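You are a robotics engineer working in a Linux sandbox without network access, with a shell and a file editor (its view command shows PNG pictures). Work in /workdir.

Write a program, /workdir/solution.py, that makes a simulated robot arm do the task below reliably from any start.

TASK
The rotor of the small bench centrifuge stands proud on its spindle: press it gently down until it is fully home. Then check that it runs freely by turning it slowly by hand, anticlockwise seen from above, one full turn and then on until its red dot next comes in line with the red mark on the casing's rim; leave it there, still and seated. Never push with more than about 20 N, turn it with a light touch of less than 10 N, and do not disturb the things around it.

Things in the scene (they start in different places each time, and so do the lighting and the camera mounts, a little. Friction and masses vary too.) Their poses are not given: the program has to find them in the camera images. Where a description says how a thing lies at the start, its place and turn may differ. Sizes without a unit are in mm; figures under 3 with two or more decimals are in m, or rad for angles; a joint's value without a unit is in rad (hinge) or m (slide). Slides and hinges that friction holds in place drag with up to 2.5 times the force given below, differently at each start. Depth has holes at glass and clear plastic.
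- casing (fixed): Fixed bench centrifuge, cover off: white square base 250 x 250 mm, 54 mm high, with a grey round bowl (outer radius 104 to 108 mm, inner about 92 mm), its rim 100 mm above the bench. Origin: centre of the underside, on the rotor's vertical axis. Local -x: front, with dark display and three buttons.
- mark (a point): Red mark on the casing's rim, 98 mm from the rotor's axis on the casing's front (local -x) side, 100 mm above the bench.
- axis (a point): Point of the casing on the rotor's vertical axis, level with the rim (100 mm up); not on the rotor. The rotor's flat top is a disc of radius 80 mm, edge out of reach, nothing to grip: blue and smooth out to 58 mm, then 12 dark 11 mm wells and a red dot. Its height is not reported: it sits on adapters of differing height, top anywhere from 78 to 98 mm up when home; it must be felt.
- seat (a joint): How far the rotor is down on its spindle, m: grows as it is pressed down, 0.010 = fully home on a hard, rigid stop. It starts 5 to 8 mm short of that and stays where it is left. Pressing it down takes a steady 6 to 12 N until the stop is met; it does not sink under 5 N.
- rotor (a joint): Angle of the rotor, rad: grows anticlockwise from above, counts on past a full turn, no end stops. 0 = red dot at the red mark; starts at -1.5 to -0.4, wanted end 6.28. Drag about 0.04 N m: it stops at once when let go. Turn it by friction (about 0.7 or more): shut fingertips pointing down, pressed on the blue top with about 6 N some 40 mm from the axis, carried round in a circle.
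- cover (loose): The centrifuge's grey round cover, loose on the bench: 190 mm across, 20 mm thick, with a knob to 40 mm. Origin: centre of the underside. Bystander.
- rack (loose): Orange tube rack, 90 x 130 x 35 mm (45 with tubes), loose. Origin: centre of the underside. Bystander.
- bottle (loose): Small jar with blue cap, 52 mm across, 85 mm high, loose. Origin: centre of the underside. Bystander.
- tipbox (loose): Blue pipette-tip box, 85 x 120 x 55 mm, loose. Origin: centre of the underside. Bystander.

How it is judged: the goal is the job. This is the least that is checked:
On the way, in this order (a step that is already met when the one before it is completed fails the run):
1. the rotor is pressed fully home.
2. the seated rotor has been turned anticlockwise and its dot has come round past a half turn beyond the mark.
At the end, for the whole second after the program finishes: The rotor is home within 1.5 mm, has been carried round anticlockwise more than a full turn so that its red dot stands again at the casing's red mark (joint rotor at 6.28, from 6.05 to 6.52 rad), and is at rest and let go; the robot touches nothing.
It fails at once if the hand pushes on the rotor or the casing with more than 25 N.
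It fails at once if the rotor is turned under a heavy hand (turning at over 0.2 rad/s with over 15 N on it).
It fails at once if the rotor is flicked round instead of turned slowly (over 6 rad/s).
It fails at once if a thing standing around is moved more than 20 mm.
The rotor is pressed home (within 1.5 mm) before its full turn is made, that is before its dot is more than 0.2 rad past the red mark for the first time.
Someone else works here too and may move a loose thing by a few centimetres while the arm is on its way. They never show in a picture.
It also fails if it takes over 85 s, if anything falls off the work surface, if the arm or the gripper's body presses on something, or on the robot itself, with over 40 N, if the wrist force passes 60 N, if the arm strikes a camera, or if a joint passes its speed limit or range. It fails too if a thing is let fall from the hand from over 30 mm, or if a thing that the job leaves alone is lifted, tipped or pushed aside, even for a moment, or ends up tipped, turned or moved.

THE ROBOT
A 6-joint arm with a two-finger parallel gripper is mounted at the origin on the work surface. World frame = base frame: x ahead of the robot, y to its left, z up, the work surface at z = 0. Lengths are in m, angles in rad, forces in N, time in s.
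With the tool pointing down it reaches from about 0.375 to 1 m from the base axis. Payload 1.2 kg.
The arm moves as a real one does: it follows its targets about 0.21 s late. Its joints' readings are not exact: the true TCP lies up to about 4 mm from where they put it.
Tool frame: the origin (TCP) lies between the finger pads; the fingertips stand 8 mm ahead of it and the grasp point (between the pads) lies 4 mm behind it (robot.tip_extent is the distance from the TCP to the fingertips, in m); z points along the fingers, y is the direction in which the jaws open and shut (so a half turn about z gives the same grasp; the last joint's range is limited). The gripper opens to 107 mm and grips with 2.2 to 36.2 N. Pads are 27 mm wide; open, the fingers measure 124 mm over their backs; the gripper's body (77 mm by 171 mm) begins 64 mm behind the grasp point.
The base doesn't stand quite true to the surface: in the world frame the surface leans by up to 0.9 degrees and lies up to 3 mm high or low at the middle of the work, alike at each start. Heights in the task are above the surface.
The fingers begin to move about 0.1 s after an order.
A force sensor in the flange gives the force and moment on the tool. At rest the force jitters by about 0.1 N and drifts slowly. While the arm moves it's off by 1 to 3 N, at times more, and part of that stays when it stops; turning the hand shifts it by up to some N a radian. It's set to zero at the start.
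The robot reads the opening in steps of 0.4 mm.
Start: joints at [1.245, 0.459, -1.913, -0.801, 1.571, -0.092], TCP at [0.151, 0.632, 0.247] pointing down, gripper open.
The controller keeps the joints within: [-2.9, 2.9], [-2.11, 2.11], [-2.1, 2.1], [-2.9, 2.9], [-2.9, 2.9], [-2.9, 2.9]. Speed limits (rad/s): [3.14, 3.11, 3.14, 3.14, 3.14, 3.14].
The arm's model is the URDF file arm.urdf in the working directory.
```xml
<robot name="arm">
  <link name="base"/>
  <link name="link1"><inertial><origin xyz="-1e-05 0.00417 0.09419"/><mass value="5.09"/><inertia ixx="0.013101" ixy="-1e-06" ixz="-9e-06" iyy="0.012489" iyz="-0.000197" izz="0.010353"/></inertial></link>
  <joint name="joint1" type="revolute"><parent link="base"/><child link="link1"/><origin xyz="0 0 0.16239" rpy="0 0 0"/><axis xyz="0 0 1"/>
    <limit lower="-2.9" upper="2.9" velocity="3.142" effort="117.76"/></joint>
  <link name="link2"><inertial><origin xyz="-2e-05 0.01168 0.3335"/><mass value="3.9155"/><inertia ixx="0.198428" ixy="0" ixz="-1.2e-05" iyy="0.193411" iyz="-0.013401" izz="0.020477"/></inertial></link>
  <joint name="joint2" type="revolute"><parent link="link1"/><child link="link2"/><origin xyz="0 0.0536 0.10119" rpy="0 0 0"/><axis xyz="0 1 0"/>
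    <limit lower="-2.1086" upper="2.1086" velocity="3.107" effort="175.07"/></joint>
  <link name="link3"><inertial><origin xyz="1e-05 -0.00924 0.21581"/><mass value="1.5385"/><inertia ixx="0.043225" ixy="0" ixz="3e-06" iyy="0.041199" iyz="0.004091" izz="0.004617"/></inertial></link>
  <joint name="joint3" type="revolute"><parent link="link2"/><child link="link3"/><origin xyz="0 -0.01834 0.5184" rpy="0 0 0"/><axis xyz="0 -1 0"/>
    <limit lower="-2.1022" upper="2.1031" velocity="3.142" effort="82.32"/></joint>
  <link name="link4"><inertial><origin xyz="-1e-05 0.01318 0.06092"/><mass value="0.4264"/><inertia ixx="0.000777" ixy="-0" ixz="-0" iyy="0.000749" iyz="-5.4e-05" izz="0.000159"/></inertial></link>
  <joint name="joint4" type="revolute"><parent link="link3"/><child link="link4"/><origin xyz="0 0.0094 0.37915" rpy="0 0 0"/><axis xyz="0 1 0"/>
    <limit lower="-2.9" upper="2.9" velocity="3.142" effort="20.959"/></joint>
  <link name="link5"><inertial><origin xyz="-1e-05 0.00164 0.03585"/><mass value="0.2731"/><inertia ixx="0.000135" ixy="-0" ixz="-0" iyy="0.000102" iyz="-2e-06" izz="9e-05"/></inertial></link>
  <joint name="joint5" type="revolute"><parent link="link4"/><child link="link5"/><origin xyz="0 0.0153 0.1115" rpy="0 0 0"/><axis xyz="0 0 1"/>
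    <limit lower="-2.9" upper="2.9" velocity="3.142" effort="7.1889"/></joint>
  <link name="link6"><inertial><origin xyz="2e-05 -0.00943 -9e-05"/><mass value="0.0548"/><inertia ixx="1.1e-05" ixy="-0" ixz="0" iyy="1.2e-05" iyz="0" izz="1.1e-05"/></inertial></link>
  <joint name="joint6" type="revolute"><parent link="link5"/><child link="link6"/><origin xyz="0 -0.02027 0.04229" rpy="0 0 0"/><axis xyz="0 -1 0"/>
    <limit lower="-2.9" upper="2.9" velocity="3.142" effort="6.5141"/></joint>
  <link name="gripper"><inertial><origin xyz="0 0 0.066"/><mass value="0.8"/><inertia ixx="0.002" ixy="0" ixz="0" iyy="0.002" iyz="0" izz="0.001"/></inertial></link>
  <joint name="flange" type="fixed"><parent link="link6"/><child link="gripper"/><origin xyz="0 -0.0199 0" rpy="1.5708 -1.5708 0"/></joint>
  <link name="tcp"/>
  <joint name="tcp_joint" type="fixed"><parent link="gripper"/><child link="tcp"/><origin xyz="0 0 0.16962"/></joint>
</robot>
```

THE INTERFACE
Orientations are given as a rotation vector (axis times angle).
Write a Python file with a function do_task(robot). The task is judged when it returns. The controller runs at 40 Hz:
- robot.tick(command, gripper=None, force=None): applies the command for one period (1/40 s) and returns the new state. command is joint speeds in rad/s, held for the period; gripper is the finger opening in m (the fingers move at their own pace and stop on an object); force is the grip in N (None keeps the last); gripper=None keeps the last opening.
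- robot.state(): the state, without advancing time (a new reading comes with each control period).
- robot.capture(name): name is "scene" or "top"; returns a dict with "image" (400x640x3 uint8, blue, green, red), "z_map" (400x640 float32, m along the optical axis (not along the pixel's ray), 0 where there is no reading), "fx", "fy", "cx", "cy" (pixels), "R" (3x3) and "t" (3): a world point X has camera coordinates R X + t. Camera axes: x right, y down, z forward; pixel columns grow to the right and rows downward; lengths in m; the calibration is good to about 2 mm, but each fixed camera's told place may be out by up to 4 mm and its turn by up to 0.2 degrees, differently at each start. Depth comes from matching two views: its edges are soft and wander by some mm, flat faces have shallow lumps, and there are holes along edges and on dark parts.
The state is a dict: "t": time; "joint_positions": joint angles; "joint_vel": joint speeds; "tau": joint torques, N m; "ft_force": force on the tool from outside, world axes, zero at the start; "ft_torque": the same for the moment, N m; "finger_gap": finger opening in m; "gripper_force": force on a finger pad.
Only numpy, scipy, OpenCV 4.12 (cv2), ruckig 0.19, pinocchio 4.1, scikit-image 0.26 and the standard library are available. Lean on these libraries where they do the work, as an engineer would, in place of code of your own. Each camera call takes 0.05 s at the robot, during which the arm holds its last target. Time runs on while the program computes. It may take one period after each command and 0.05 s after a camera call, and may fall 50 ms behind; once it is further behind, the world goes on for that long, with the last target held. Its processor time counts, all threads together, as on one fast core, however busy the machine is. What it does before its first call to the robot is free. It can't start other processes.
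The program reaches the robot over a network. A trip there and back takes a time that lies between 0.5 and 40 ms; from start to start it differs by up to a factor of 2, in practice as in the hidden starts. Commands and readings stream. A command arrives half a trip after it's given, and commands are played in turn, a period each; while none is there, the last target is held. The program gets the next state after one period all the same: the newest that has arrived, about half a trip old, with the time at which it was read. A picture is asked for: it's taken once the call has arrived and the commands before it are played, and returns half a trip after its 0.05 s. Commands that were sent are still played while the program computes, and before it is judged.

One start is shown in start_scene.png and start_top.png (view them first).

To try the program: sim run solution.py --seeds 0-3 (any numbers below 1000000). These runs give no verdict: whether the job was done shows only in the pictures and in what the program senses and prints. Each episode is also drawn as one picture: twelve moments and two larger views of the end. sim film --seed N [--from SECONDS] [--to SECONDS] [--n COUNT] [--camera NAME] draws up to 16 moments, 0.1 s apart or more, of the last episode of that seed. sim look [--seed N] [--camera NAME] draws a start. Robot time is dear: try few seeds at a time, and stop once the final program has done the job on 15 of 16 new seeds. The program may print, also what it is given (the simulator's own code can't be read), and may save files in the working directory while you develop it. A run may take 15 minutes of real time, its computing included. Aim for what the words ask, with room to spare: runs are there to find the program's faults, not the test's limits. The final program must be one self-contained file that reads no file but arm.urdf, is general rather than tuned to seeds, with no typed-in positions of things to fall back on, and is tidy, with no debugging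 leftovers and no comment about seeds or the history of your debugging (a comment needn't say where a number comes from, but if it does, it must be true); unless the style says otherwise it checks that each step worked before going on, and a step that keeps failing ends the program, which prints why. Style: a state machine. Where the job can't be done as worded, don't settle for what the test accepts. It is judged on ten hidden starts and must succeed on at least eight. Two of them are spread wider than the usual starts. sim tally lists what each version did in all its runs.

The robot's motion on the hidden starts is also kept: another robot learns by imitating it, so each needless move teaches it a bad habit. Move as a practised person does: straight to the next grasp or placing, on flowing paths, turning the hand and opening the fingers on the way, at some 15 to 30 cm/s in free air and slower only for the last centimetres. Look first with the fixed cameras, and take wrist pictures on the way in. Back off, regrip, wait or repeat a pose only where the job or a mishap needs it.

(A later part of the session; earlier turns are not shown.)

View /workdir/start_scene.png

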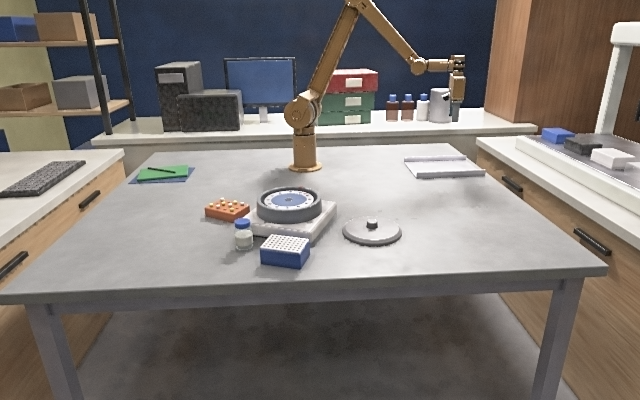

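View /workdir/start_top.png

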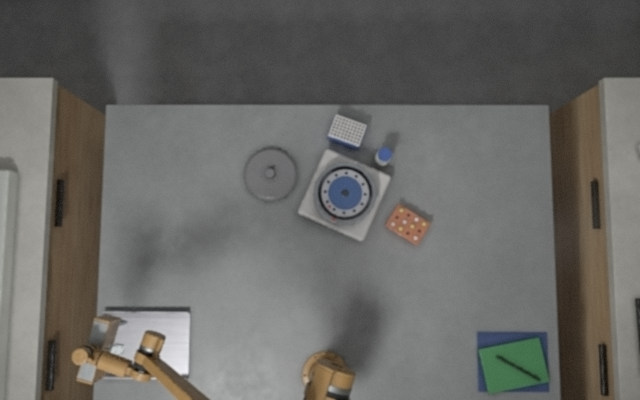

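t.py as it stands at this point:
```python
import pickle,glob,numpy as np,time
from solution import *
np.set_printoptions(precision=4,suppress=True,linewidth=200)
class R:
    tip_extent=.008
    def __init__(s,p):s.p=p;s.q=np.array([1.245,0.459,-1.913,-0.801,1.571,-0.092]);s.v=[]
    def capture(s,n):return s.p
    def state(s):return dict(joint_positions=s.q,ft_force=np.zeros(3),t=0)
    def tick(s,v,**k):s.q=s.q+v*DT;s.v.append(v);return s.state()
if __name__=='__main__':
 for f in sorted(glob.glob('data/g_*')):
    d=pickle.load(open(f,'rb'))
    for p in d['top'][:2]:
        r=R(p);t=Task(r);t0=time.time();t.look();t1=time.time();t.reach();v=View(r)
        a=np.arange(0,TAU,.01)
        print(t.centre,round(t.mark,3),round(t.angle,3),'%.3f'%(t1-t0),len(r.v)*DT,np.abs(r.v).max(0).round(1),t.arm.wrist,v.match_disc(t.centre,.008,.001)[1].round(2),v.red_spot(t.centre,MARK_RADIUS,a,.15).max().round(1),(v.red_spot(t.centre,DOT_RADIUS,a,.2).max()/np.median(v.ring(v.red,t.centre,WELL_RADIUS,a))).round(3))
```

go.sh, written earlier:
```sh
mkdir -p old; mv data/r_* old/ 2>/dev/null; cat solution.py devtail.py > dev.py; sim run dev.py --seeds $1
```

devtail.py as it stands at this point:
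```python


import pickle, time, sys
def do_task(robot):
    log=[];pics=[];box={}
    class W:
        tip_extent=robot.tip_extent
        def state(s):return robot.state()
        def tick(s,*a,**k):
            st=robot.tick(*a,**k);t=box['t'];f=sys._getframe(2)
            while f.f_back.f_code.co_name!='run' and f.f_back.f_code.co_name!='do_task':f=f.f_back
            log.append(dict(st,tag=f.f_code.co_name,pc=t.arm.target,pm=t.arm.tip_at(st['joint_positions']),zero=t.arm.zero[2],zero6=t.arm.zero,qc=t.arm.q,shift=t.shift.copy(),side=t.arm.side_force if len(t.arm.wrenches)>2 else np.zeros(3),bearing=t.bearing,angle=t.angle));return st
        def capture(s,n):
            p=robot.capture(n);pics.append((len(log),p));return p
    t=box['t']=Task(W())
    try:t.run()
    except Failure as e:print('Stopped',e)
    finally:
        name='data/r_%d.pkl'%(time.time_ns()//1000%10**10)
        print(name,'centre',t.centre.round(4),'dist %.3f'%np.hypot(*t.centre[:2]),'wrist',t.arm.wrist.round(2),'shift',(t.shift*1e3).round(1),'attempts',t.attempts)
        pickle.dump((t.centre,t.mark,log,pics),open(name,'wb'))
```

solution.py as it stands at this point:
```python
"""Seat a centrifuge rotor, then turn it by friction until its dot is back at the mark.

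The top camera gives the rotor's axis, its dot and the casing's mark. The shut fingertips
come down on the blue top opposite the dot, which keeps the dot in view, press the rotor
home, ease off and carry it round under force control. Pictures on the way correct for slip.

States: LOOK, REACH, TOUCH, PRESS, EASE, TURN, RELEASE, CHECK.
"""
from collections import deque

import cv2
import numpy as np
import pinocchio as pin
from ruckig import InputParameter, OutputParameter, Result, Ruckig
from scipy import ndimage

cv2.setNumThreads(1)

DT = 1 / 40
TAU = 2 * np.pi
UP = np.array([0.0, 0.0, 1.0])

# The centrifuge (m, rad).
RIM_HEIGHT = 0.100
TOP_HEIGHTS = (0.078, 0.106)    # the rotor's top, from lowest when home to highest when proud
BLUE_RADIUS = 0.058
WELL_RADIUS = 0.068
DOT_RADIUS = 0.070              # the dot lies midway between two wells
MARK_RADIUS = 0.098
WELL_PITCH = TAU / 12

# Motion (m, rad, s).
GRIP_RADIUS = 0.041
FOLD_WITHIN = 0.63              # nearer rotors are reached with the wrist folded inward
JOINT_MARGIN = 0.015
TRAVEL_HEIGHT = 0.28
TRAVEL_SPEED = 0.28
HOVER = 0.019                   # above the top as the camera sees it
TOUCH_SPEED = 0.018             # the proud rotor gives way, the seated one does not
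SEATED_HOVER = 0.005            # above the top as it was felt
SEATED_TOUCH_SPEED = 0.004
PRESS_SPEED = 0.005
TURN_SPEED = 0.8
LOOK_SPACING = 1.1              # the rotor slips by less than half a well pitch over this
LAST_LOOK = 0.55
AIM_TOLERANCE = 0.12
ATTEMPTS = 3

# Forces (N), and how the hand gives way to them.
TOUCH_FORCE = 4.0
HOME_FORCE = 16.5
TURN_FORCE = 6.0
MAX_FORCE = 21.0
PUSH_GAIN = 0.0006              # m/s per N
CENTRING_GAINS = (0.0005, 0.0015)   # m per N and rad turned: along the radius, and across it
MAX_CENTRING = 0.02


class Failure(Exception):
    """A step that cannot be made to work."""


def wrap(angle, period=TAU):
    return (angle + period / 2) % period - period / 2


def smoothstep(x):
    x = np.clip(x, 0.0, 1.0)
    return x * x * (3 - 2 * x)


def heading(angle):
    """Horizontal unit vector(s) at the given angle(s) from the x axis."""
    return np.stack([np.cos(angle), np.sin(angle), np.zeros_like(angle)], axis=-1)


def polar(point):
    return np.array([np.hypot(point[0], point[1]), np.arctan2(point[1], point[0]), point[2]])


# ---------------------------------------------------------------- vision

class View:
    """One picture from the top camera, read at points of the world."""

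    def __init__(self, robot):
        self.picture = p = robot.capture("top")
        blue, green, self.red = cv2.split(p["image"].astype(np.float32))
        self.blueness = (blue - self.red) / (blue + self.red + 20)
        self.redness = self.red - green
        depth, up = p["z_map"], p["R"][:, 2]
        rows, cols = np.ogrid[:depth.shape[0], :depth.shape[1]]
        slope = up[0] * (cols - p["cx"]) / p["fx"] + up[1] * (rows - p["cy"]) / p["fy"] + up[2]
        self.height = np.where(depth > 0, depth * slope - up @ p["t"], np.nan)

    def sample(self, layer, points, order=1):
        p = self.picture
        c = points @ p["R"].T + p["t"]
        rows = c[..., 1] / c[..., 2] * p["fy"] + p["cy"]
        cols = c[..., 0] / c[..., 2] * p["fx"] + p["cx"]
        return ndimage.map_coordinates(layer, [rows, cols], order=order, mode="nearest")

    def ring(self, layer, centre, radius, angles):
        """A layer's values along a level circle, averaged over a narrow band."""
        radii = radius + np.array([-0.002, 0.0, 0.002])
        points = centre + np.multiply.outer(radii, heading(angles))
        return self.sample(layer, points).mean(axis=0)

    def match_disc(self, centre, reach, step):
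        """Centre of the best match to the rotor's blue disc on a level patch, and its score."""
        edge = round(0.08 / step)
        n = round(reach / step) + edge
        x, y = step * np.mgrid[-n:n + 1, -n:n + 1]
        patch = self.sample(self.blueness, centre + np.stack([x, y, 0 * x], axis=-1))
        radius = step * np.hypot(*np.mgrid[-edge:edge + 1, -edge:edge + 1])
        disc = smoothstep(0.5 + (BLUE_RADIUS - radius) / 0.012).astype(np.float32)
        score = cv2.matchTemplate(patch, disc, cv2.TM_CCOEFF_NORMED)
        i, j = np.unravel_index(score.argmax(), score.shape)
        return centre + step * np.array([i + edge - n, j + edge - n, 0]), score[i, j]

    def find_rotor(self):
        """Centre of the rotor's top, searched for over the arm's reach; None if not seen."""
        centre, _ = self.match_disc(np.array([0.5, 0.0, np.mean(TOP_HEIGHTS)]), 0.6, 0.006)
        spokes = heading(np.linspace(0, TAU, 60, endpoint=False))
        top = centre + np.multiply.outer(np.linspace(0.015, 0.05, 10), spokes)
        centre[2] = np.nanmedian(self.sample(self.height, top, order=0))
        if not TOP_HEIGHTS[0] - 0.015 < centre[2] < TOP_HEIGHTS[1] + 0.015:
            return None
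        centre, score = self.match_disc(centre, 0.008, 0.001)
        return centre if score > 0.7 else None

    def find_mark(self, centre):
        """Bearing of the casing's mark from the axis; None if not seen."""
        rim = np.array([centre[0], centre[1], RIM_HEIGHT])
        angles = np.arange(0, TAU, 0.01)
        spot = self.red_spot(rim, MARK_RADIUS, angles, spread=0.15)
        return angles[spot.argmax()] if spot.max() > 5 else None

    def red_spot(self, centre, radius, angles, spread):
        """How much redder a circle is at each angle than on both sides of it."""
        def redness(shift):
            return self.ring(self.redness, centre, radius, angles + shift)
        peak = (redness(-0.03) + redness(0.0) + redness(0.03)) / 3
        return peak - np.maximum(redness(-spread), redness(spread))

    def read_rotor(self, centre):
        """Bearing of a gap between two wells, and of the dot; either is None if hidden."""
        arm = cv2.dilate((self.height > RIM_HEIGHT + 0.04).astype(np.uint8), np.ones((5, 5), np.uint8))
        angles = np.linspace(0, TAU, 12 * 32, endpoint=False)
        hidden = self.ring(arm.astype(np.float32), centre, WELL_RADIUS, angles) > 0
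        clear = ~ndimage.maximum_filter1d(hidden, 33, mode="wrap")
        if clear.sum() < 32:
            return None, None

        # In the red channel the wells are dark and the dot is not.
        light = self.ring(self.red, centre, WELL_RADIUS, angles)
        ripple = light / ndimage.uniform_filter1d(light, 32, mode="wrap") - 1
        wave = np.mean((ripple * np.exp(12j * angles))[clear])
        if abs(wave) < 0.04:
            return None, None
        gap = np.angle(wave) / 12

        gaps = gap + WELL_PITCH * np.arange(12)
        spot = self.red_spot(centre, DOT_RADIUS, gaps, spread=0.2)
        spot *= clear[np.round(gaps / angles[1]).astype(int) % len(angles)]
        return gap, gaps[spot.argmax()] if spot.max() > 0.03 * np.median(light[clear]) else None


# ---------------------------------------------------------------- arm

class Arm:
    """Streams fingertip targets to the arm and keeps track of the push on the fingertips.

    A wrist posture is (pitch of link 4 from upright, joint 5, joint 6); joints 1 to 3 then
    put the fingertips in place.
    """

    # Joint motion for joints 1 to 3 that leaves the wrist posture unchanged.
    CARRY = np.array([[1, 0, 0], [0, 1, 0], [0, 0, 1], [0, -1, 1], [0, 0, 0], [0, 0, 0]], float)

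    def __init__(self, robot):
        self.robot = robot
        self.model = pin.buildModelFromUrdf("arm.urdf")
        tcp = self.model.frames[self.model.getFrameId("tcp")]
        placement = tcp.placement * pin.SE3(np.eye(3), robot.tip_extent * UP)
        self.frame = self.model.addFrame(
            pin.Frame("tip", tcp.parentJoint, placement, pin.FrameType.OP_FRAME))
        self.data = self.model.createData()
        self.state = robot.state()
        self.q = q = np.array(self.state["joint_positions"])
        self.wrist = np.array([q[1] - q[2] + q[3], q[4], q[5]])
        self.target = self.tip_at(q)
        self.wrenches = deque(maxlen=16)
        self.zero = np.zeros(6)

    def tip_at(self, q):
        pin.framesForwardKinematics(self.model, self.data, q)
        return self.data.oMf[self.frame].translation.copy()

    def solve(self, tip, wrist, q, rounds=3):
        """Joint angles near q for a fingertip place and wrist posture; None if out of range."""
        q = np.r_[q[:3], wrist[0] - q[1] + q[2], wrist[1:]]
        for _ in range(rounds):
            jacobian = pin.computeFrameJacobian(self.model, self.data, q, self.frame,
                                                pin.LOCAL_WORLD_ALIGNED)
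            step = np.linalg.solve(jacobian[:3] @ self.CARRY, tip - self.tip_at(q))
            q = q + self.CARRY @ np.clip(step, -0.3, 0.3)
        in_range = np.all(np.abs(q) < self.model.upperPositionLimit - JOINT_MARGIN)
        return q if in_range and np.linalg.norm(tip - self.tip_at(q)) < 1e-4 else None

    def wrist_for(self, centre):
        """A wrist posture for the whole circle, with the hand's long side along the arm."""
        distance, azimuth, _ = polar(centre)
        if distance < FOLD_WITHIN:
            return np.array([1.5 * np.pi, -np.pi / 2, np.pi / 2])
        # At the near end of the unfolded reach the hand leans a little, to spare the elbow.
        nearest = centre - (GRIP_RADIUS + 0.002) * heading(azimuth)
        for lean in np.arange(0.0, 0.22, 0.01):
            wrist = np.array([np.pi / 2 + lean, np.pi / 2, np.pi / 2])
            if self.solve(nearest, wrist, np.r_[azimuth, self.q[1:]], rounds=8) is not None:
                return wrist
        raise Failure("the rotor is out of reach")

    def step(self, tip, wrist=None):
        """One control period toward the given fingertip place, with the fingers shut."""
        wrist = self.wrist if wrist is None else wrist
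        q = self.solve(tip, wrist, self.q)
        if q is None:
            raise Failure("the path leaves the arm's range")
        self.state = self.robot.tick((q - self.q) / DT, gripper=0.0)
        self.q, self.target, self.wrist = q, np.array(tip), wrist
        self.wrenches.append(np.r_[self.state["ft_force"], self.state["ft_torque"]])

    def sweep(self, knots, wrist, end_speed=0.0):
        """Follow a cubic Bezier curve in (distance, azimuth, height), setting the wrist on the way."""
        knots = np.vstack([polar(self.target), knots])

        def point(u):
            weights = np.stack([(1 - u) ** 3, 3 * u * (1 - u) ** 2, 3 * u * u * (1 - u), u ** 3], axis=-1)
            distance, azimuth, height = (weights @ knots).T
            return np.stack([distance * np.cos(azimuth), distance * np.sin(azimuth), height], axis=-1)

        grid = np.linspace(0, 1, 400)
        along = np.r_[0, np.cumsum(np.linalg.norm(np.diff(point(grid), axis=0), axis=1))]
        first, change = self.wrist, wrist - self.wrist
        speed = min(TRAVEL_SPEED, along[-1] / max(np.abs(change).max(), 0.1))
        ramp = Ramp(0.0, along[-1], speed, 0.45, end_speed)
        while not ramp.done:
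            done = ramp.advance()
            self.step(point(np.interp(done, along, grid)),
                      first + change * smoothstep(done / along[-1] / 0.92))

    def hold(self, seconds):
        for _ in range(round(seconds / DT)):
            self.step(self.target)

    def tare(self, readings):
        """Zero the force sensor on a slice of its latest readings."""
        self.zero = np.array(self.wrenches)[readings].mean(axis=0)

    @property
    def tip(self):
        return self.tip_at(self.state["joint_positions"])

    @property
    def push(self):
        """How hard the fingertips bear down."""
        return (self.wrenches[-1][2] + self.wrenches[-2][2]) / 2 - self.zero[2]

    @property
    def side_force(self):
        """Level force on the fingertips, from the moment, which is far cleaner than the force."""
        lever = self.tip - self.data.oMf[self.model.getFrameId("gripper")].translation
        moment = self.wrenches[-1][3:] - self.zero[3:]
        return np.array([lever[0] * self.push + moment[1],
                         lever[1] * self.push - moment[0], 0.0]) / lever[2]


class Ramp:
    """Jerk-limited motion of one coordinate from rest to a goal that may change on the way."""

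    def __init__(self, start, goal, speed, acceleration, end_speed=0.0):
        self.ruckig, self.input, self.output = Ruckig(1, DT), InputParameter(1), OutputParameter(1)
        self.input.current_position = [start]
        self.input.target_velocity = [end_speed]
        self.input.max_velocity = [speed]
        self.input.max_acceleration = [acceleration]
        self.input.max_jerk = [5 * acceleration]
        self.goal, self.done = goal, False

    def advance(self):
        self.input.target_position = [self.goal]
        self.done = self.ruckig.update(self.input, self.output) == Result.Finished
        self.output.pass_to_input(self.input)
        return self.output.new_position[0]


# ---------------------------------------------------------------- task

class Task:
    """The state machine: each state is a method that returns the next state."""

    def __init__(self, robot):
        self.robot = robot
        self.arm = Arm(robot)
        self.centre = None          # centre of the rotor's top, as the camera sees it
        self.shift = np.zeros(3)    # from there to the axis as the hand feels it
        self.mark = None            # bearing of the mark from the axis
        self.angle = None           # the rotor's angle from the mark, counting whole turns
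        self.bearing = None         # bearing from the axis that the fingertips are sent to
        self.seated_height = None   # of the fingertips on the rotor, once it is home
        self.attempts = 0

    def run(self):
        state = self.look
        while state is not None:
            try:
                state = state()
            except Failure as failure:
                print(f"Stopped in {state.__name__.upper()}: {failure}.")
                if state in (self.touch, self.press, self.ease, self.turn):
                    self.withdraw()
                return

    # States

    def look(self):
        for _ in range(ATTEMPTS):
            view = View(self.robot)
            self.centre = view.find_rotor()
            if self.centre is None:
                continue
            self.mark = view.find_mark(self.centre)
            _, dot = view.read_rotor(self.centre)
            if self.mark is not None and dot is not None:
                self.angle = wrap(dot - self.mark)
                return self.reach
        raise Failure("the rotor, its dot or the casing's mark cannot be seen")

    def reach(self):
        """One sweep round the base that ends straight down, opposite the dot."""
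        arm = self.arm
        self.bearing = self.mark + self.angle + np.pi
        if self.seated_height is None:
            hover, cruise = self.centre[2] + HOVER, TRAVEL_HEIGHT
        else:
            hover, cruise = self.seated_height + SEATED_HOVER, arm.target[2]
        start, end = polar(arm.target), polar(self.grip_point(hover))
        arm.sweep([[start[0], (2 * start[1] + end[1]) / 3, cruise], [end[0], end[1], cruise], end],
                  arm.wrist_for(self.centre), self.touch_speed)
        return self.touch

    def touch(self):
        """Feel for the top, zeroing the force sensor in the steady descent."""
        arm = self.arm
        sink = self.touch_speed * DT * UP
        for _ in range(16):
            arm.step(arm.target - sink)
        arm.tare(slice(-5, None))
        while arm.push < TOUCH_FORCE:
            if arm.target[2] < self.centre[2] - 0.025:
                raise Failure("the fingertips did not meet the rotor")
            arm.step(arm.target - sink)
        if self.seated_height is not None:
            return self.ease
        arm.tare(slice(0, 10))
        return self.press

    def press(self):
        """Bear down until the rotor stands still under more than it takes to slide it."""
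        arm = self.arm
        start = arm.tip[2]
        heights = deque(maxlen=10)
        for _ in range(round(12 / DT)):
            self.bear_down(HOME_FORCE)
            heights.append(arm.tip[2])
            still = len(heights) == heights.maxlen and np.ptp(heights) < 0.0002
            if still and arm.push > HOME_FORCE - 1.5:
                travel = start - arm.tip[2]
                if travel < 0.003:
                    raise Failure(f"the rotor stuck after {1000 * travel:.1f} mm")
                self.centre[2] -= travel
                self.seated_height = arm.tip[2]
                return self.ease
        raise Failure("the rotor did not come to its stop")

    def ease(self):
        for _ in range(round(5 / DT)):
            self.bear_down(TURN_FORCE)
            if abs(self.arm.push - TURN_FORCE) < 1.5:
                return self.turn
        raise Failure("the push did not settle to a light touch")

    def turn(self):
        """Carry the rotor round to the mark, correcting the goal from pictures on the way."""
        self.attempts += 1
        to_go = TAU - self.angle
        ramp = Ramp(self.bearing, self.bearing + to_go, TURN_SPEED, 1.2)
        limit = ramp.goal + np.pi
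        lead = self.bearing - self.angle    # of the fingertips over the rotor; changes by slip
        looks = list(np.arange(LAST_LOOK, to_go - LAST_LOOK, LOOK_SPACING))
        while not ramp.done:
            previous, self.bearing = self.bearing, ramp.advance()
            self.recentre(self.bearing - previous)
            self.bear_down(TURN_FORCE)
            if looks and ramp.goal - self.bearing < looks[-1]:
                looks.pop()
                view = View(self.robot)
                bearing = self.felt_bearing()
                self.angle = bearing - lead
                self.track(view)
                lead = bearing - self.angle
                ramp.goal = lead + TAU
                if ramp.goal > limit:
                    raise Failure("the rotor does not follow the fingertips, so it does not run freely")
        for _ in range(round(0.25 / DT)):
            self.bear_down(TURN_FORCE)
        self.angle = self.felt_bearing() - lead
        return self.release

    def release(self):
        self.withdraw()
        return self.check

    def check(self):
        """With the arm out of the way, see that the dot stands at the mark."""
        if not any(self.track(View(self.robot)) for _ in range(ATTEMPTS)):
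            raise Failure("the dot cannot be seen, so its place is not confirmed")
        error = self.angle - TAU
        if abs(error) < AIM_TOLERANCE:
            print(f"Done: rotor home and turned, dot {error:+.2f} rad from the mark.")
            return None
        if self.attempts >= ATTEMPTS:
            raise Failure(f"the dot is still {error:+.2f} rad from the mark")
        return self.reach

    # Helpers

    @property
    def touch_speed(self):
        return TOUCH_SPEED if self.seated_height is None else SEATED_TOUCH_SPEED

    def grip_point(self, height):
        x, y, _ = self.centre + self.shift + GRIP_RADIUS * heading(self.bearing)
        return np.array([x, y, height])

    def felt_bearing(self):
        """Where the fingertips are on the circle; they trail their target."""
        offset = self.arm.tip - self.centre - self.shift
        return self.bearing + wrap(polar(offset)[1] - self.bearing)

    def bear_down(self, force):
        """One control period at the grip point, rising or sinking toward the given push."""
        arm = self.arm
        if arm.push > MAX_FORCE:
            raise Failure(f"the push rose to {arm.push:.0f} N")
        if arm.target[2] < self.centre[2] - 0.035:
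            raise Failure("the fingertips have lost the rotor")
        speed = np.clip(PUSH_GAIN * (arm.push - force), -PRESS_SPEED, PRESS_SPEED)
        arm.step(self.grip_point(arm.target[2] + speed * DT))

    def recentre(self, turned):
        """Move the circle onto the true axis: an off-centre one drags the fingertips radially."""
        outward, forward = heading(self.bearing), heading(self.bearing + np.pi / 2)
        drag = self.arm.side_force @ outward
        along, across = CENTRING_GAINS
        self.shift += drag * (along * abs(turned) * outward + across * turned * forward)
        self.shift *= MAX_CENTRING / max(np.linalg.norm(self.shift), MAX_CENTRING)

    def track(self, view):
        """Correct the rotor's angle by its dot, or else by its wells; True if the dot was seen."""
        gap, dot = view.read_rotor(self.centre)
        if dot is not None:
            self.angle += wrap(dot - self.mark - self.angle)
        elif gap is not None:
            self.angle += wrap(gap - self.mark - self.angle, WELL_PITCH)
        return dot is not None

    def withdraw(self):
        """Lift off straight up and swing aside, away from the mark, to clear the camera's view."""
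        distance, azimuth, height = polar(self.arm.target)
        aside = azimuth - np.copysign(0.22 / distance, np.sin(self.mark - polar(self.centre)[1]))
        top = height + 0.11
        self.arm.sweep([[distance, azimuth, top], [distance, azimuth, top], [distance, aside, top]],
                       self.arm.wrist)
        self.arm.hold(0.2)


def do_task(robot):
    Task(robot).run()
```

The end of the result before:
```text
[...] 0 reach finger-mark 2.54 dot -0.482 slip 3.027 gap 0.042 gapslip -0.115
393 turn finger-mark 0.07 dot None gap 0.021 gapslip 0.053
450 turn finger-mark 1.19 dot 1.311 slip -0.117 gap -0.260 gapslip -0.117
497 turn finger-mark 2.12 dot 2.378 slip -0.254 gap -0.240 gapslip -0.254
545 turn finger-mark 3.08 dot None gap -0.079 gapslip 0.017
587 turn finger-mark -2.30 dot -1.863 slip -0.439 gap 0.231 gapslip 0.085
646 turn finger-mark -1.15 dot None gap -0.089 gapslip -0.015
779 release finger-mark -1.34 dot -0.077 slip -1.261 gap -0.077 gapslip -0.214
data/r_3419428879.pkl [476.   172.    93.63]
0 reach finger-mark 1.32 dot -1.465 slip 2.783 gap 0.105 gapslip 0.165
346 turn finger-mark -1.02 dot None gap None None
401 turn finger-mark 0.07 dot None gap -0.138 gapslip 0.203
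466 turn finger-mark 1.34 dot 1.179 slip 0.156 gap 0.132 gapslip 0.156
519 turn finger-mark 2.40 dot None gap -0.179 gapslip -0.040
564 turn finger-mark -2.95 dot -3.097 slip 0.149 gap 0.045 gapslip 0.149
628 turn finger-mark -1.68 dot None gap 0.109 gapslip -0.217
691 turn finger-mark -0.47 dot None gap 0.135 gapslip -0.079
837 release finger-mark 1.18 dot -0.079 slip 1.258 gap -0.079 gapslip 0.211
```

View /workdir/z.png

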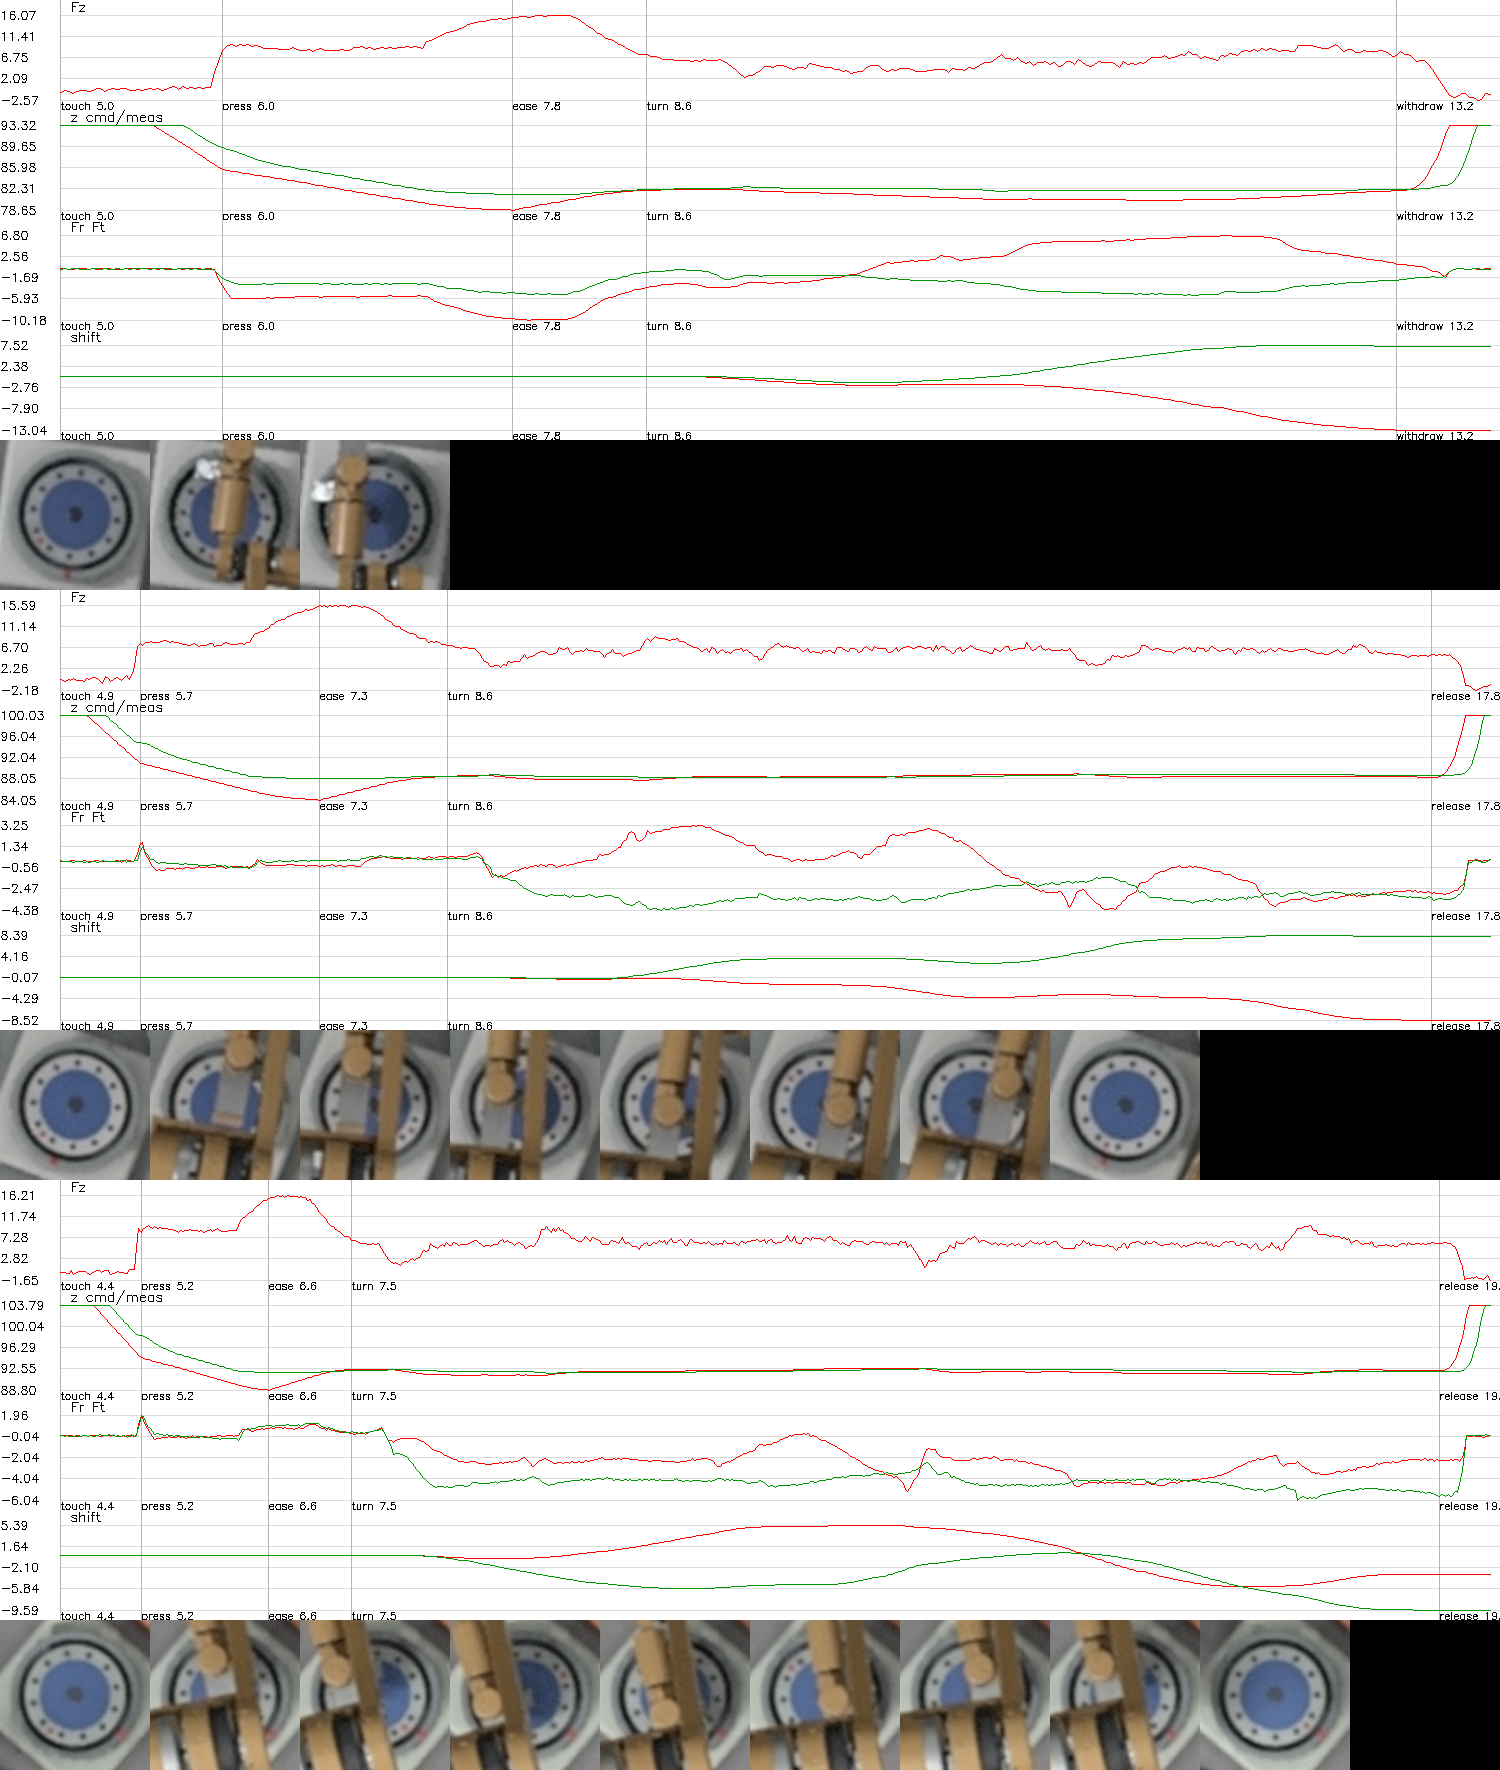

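```bash
cd /workdir; cat > c.py <<'E'
import pickle,sys,numpy as np
from solution import *
from t import R
exec(open('an.py').read().split('ims=[]')[0])
a=Arm(R(None));ims=[]
for f in sys.argv[1:]:
    c,mark,L,pics=pickle.load(open(f,'rb'))
    K=L;t=np.array([l['t'] for l in K]);G=lambda k:np.array([l[k] for l in K]);tag=G('tag')
    q=G('joint_positions');qc=G('qc');v=G('joint_vel')
    F=G('side');F[:,2]=G('ft_force')[:,2]-L[-1]['zero']
    tau=np.array([pin.computeFrameJacobian(a.model,a.data,x,a.frame,pin.LOCAL_WORLD_ALIGNED)[:3].T@y for x,y in zip(q,F)])
    m=np.isin(tag,['press','ease','turn'])
    for i,p in pics:m[max(i-1,0):i+16]=False
    best=[]
    for lag in np.arange(.15,.27,.005):
        e=np.array([q[:,j]-np.interp(t-lag,t,qc[:,j]) for j in range(6)]).T
        best.append((np.linalg.lstsq(np.c_[tau[m,2],np.tanh(v[m,2]/.003),t[m]*0+1],e[m,2],rcond=None)[1][0],lag,e))
    _,lag,e=min(best,key=lambda x:x[0]);print(f,lag)
    for j in range(5):
        A=np.c_[tau[m,j],np.tanh(v[m,j]/.003),v[m,j],t[m]*0+1];x=np.linalg.lstsq(A,e[m,j],rcond=None)[0]
        print(j+1,'mrad/Nm, fric mrad, visc, const',x*1e3,'res',(np.std(A@x-e[m,j])*1e3).round(2))
E
python3 c.py data/r_*
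```

```text
data/r_3415853341.pkl 0.19000000000000003
1 mrad/Nm, fric mrad, visc, const [ 0.53 -1.65 53.71 -0.29] res 0.73
2 mrad/Nm, fric mrad, visc, const [  0.61  -0.85 -20.67   2.14] res 0.41
3 mrad/Nm, fric mrad, visc, const [ 0.63 -0.31  2.3   0.08] res 0.29
4 mrad/Nm, fric mrad, visc, const [ 1.8  -0.52 -1.53 -1.4 ] res 0.5
5 mrad/Nm, fric mrad, visc, const [ 3.83 -0.18 15.8   0.05] res 0.4
data/r_3418930997.pkl 0.18500000000000003
1 mrad/Nm, fric mrad, visc, const [-0.11 -0.76 -9.34  0.23] res 0.94
2 mrad/Nm, fric mrad, visc, const [ 0.64 -1.58 17.61  2.77] res 0.35
3 mrad/Nm, fric mrad, visc, const [ 0.69 -0.41 -1.49  0.18] res 0.71
4 mrad/Nm, fric mrad, visc, const [ 2.93 -0.54  9.15 -1.73] res 0.52
5 mrad/Nm, fric mrad, visc, const [   2.88    0.88 -126.87    0.07] res 1.08
data/r_3419428879.pkl 0.19000000000000003
1 mrad/Nm, fric mrad, visc, const [ 0.4  -0.85  2.19 -0.  ] res 1.09
2 mrad/Nm, fric mrad, visc, const [ 0.58 -1.27 16.45  1.99] res 0.37
3 mrad/Nm, fric mrad, visc, const [ 0.46 -0.76  1.43  0.89] res 0.64
4 mrad/Nm, fric mrad, visc, const [ 2.65 -0.61 10.63 -1.57] res 0.55
5 mrad/Nm, fric mrad, visc, const [  3.78   1.12 -58.47   0.08] res 1.38
```

```bash
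cd /workdir; python3 - <<'E'
s=open('solution.py').read()
def rep(a,b):
    global s
    assert s.count(a)==1,a
    s=s.replace(a,b)
rep("GRIP_RADIUS = 0.041","GRIP_RADIUS = 0.040")
rep("FOLD_WITHIN = 0.63 ","FOLD_WITHIN = 0.645")
rep("TURN_FORCE = 6.0","TURN_FORCE = 5.7")
rep("MAX_CENTRING = 0.02\n","MAX_CENTRING = 0.018\n")
rep("JOINT_MARGIN = 0.015\n","JOINT_MARGIN = 0.015\nJOINT_DRAG = np.array([0, 8, 4, 4, 0, 0]) * 1e-4    # how far friction holds each joint back\n")
rep("# m/s per N\n","# m/s per N\nSIDE_GAIN = 0.0003              # m/s per N\n")
rep("(GRIP_RADIUS + 0.002) * heading","(GRIP_RADIUS + MAX_CENTRING + 0.001) * heading")
rep("nearest = centre - (","nearest = centre + HOVER * UP - (") 
s=s.replace("nearest = centre + HOVER * UP - (","nearest = centre - (")
rep("        self.wrenches = deque","        self.slack = np.zeros(6)\n        self.wrenches = deque")
rep('''        self.state = self.robot.tick((q - self.q) / DT, gripper=0.0)
        self.q, self.target, self.wrist = q, np.array(tip), wrist
''','''        # Taking up the friction of a joint as it reverses keeps the push even.
        slack = np.clip(self.slack + 3 * (q - self.q), -JOINT_DRAG, JOINT_DRAG)
        self.state = self.robot.tick((q + slack - self.q - self.slack) / DT, gripper=0.0)
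        self.q, self.slack, self.target, self.wrist = q, slack, np.array(tip), wrist
''')
rep("            self.bear_down(HOME_FORCE)\n","            self.give_way()\n            self.bear_down(HOME_FORCE)\n")
rep('''            self.bear_down(TURN_FORCE)
            if abs(''','''            self.give_way()
            self.bear_down(TURN_FORCE)
            if abs(''')
rep("            self.recentre(self.bearing - previous)\n","            lead -= self.recentre(self.bearing - previous)\n")
rep('''                ramp.goal = lead + TAU
                if ramp.goal > limit:
                    raise Failure("the rotor does not follow the fingertips, so it does not run freely")
''','''            ramp.goal = lead + TAU
            if ramp.goal > limit:
                raise Failure("the rotor does not follow the fingertips, so it does not run freely")
''')
a=s.index("    def recentre");b=s.index("    def track")
s=s[:a]+'''    def move_circle(self, step):
        self.shift += step
        self.shift *= MAX_CENTRING / max(np.linalg.norm(self.shift), MAX_CENTRING)

    def give_way(self):
        """Yield sideways, since the arm's flex under load would shove the fingertips along the top."""
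        self.move_circle(SIDE_GAIN * DT * self.arm.side_force)

    def recentre(self, turned):
        """Move the circle onto the true axis: an off-centre one drags the fingertips radially.

        Returns the angle by which this move itself carries the rotor on.
        """
        bearing = self.felt_bearing()
        outward, forward = heading(bearing), heading(bearing + np.pi / 2)
        drag = self.arm.side_force @ outward
        along, across = CENTRING_GAINS
        before = self.shift.copy()
        self.move_circle(drag * (along * abs(turned) * outward + across * turned * forward))
        return (self.shift - before) @ forward / GRIP_RADIUS

'''+s[b:]
rep('''        aside = azimuth - np.copysign(0.22 / distance, np.sin(self.mark - polar(self.centre)[1]))
        top = height + 0.11
        self.arm.sweep([[distance, azimuth, top], [distance, azimuth, top], [distance, aside, top]],
''','''        middle, centre_azimuth, _ = polar(self.centre)
        aside = azimuth - np.copysign(0.22 / middle, np.sin(self.mark - centre_azimuth))
        top = height + 0.11
        self.arm.sweep([[distance, azimuth, height + 0.07], [middle, azimuth, top], [middle, aside, top]],
''')
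open('solution.py','w').write(s)
d=open('devtail.py').read()
d=d.replace("    t=box['t']=Task(W())\n","""    t=box['t']=Task(W())
    tr=t.track;corr=[]
    def track(v):
        a=t.angle;r=tr(v);corr.append('%+.2f%s'%(t.angle-a,'D' if r else ''));return r
    t.track=track
""")
d=d.replace("        pickle.dump","""        T=[l for l in log if l['tag']=='turn'];P=[l for l in log if l['tag']=='press']
        if T:
            fz=np.convolve([l['ft_force'][2]-l['zero'] for l in T],np.ones(3)/3,'same');sd=np.array([np.linalg.norm(l['side']) for l in T])
            print('corr',*corr,'| turn Fz %.1f..%.1f side %.1f total %.1f'%(fz[1:-1].min(),fz.max(),sd.max(),np.hypot(fz,sd).max()),'| press side %.1f travel %.1f plateau %.1f touch-seen %.1f'%(max(np.linalg.norm(l['side']) for l in P),1e3*(P[0]['pm'][2]-P[-1]['pm'][2]),np.median([l['ft_force'][2]-l['zero'] for l in P[5:20]]),1e3*(P[-1]['pm'][2]-t.centre[2])))
        pickle.dump""")
open('devtail.py','w').write(d)
E
sh go.sh 1-3; python3 an.py data/r_* >/dev/null
```

View /workdir/z.png

```text
seed 1: ran (22.58 s)
  peaks (forces smoothed over 0.04 s; joint_speed as a share of its limit): {'wrist_N': 16.19, 'joint_speed': 0.6}
  printed:
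    Done: rotor home and turned, dot +0.02 rad from the mark.
    data/r_3547021672.pkl centre [0.476  0.172  0.0935] dist 0.506 wrist [ 4.71 -1.57  1.57] shift [-1.6 -4.7  0. ] attempts 1
    corr +0.00 -0.05D +0.07D +0.15 -0.00D -0.11 -0.09 +0.07D | turn Fz 4.0..7.0 side 5.6 total 8.4 | press side 2.8 travel 6.5 plateau 9.0 touch-seen -1.6
seed 2: ran (22.71 s)
  peaks (forces smoothed over 0.04 s; joint_speed as a share of its limit): {'wrist_N': 16.16, 'joint_speed': 0.24}
  printed:
    Done: rotor home and turned, dot -0.05 rad from the mark.
    data/r_3546951216.pkl centre [ 0.65   -0.029   0.0873] dist 0.651 wrist [1.7  1.57 1.57] shift [-14.2   5.    0. ] attempts 1
    corr -0.19 -0.24 -0.05D -0.07 -0.04D -0.02D -0.02D | turn Fz 3.6..8.6 side 5.9 total 9.3 | press side 6.4 travel 7.9 plateau 8.8 touch-seen -5.4
seed 3: ran (21.91 s)
  peaks (forces smoothed over 0.04 s; joint_speed as a share of its limit): {'wrist_N': 15.25, 'joint_speed': 0.57}
  printed:
    Done: rotor home and turned, dot -0.05 rad from the mark.
    data/r_3546475547.pkl centre [ 0.569  -0.019   0.0889] dist 0.569 wrist [ 4.71 -1.57  1.57] shift [-3.1 12.9  0. ] attempts 1
    corr -0.10 +0.24D +0.17 +0.21 +0.06D +0.02 -0.02D | turn Fz 4.3..7.0 side 5.8 total 8.3 | press side 2.2 travel 6.2 plateau 9.2 touch-seen -3.3
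seed 1 drawn, picture: /workdir/pics/film_19_1.png
seed 2 drawn, picture: /workdir/pics/film_19_2.png
seed 3 drawn, picture: /workdir/pics/film_19_3.png
3 run
```

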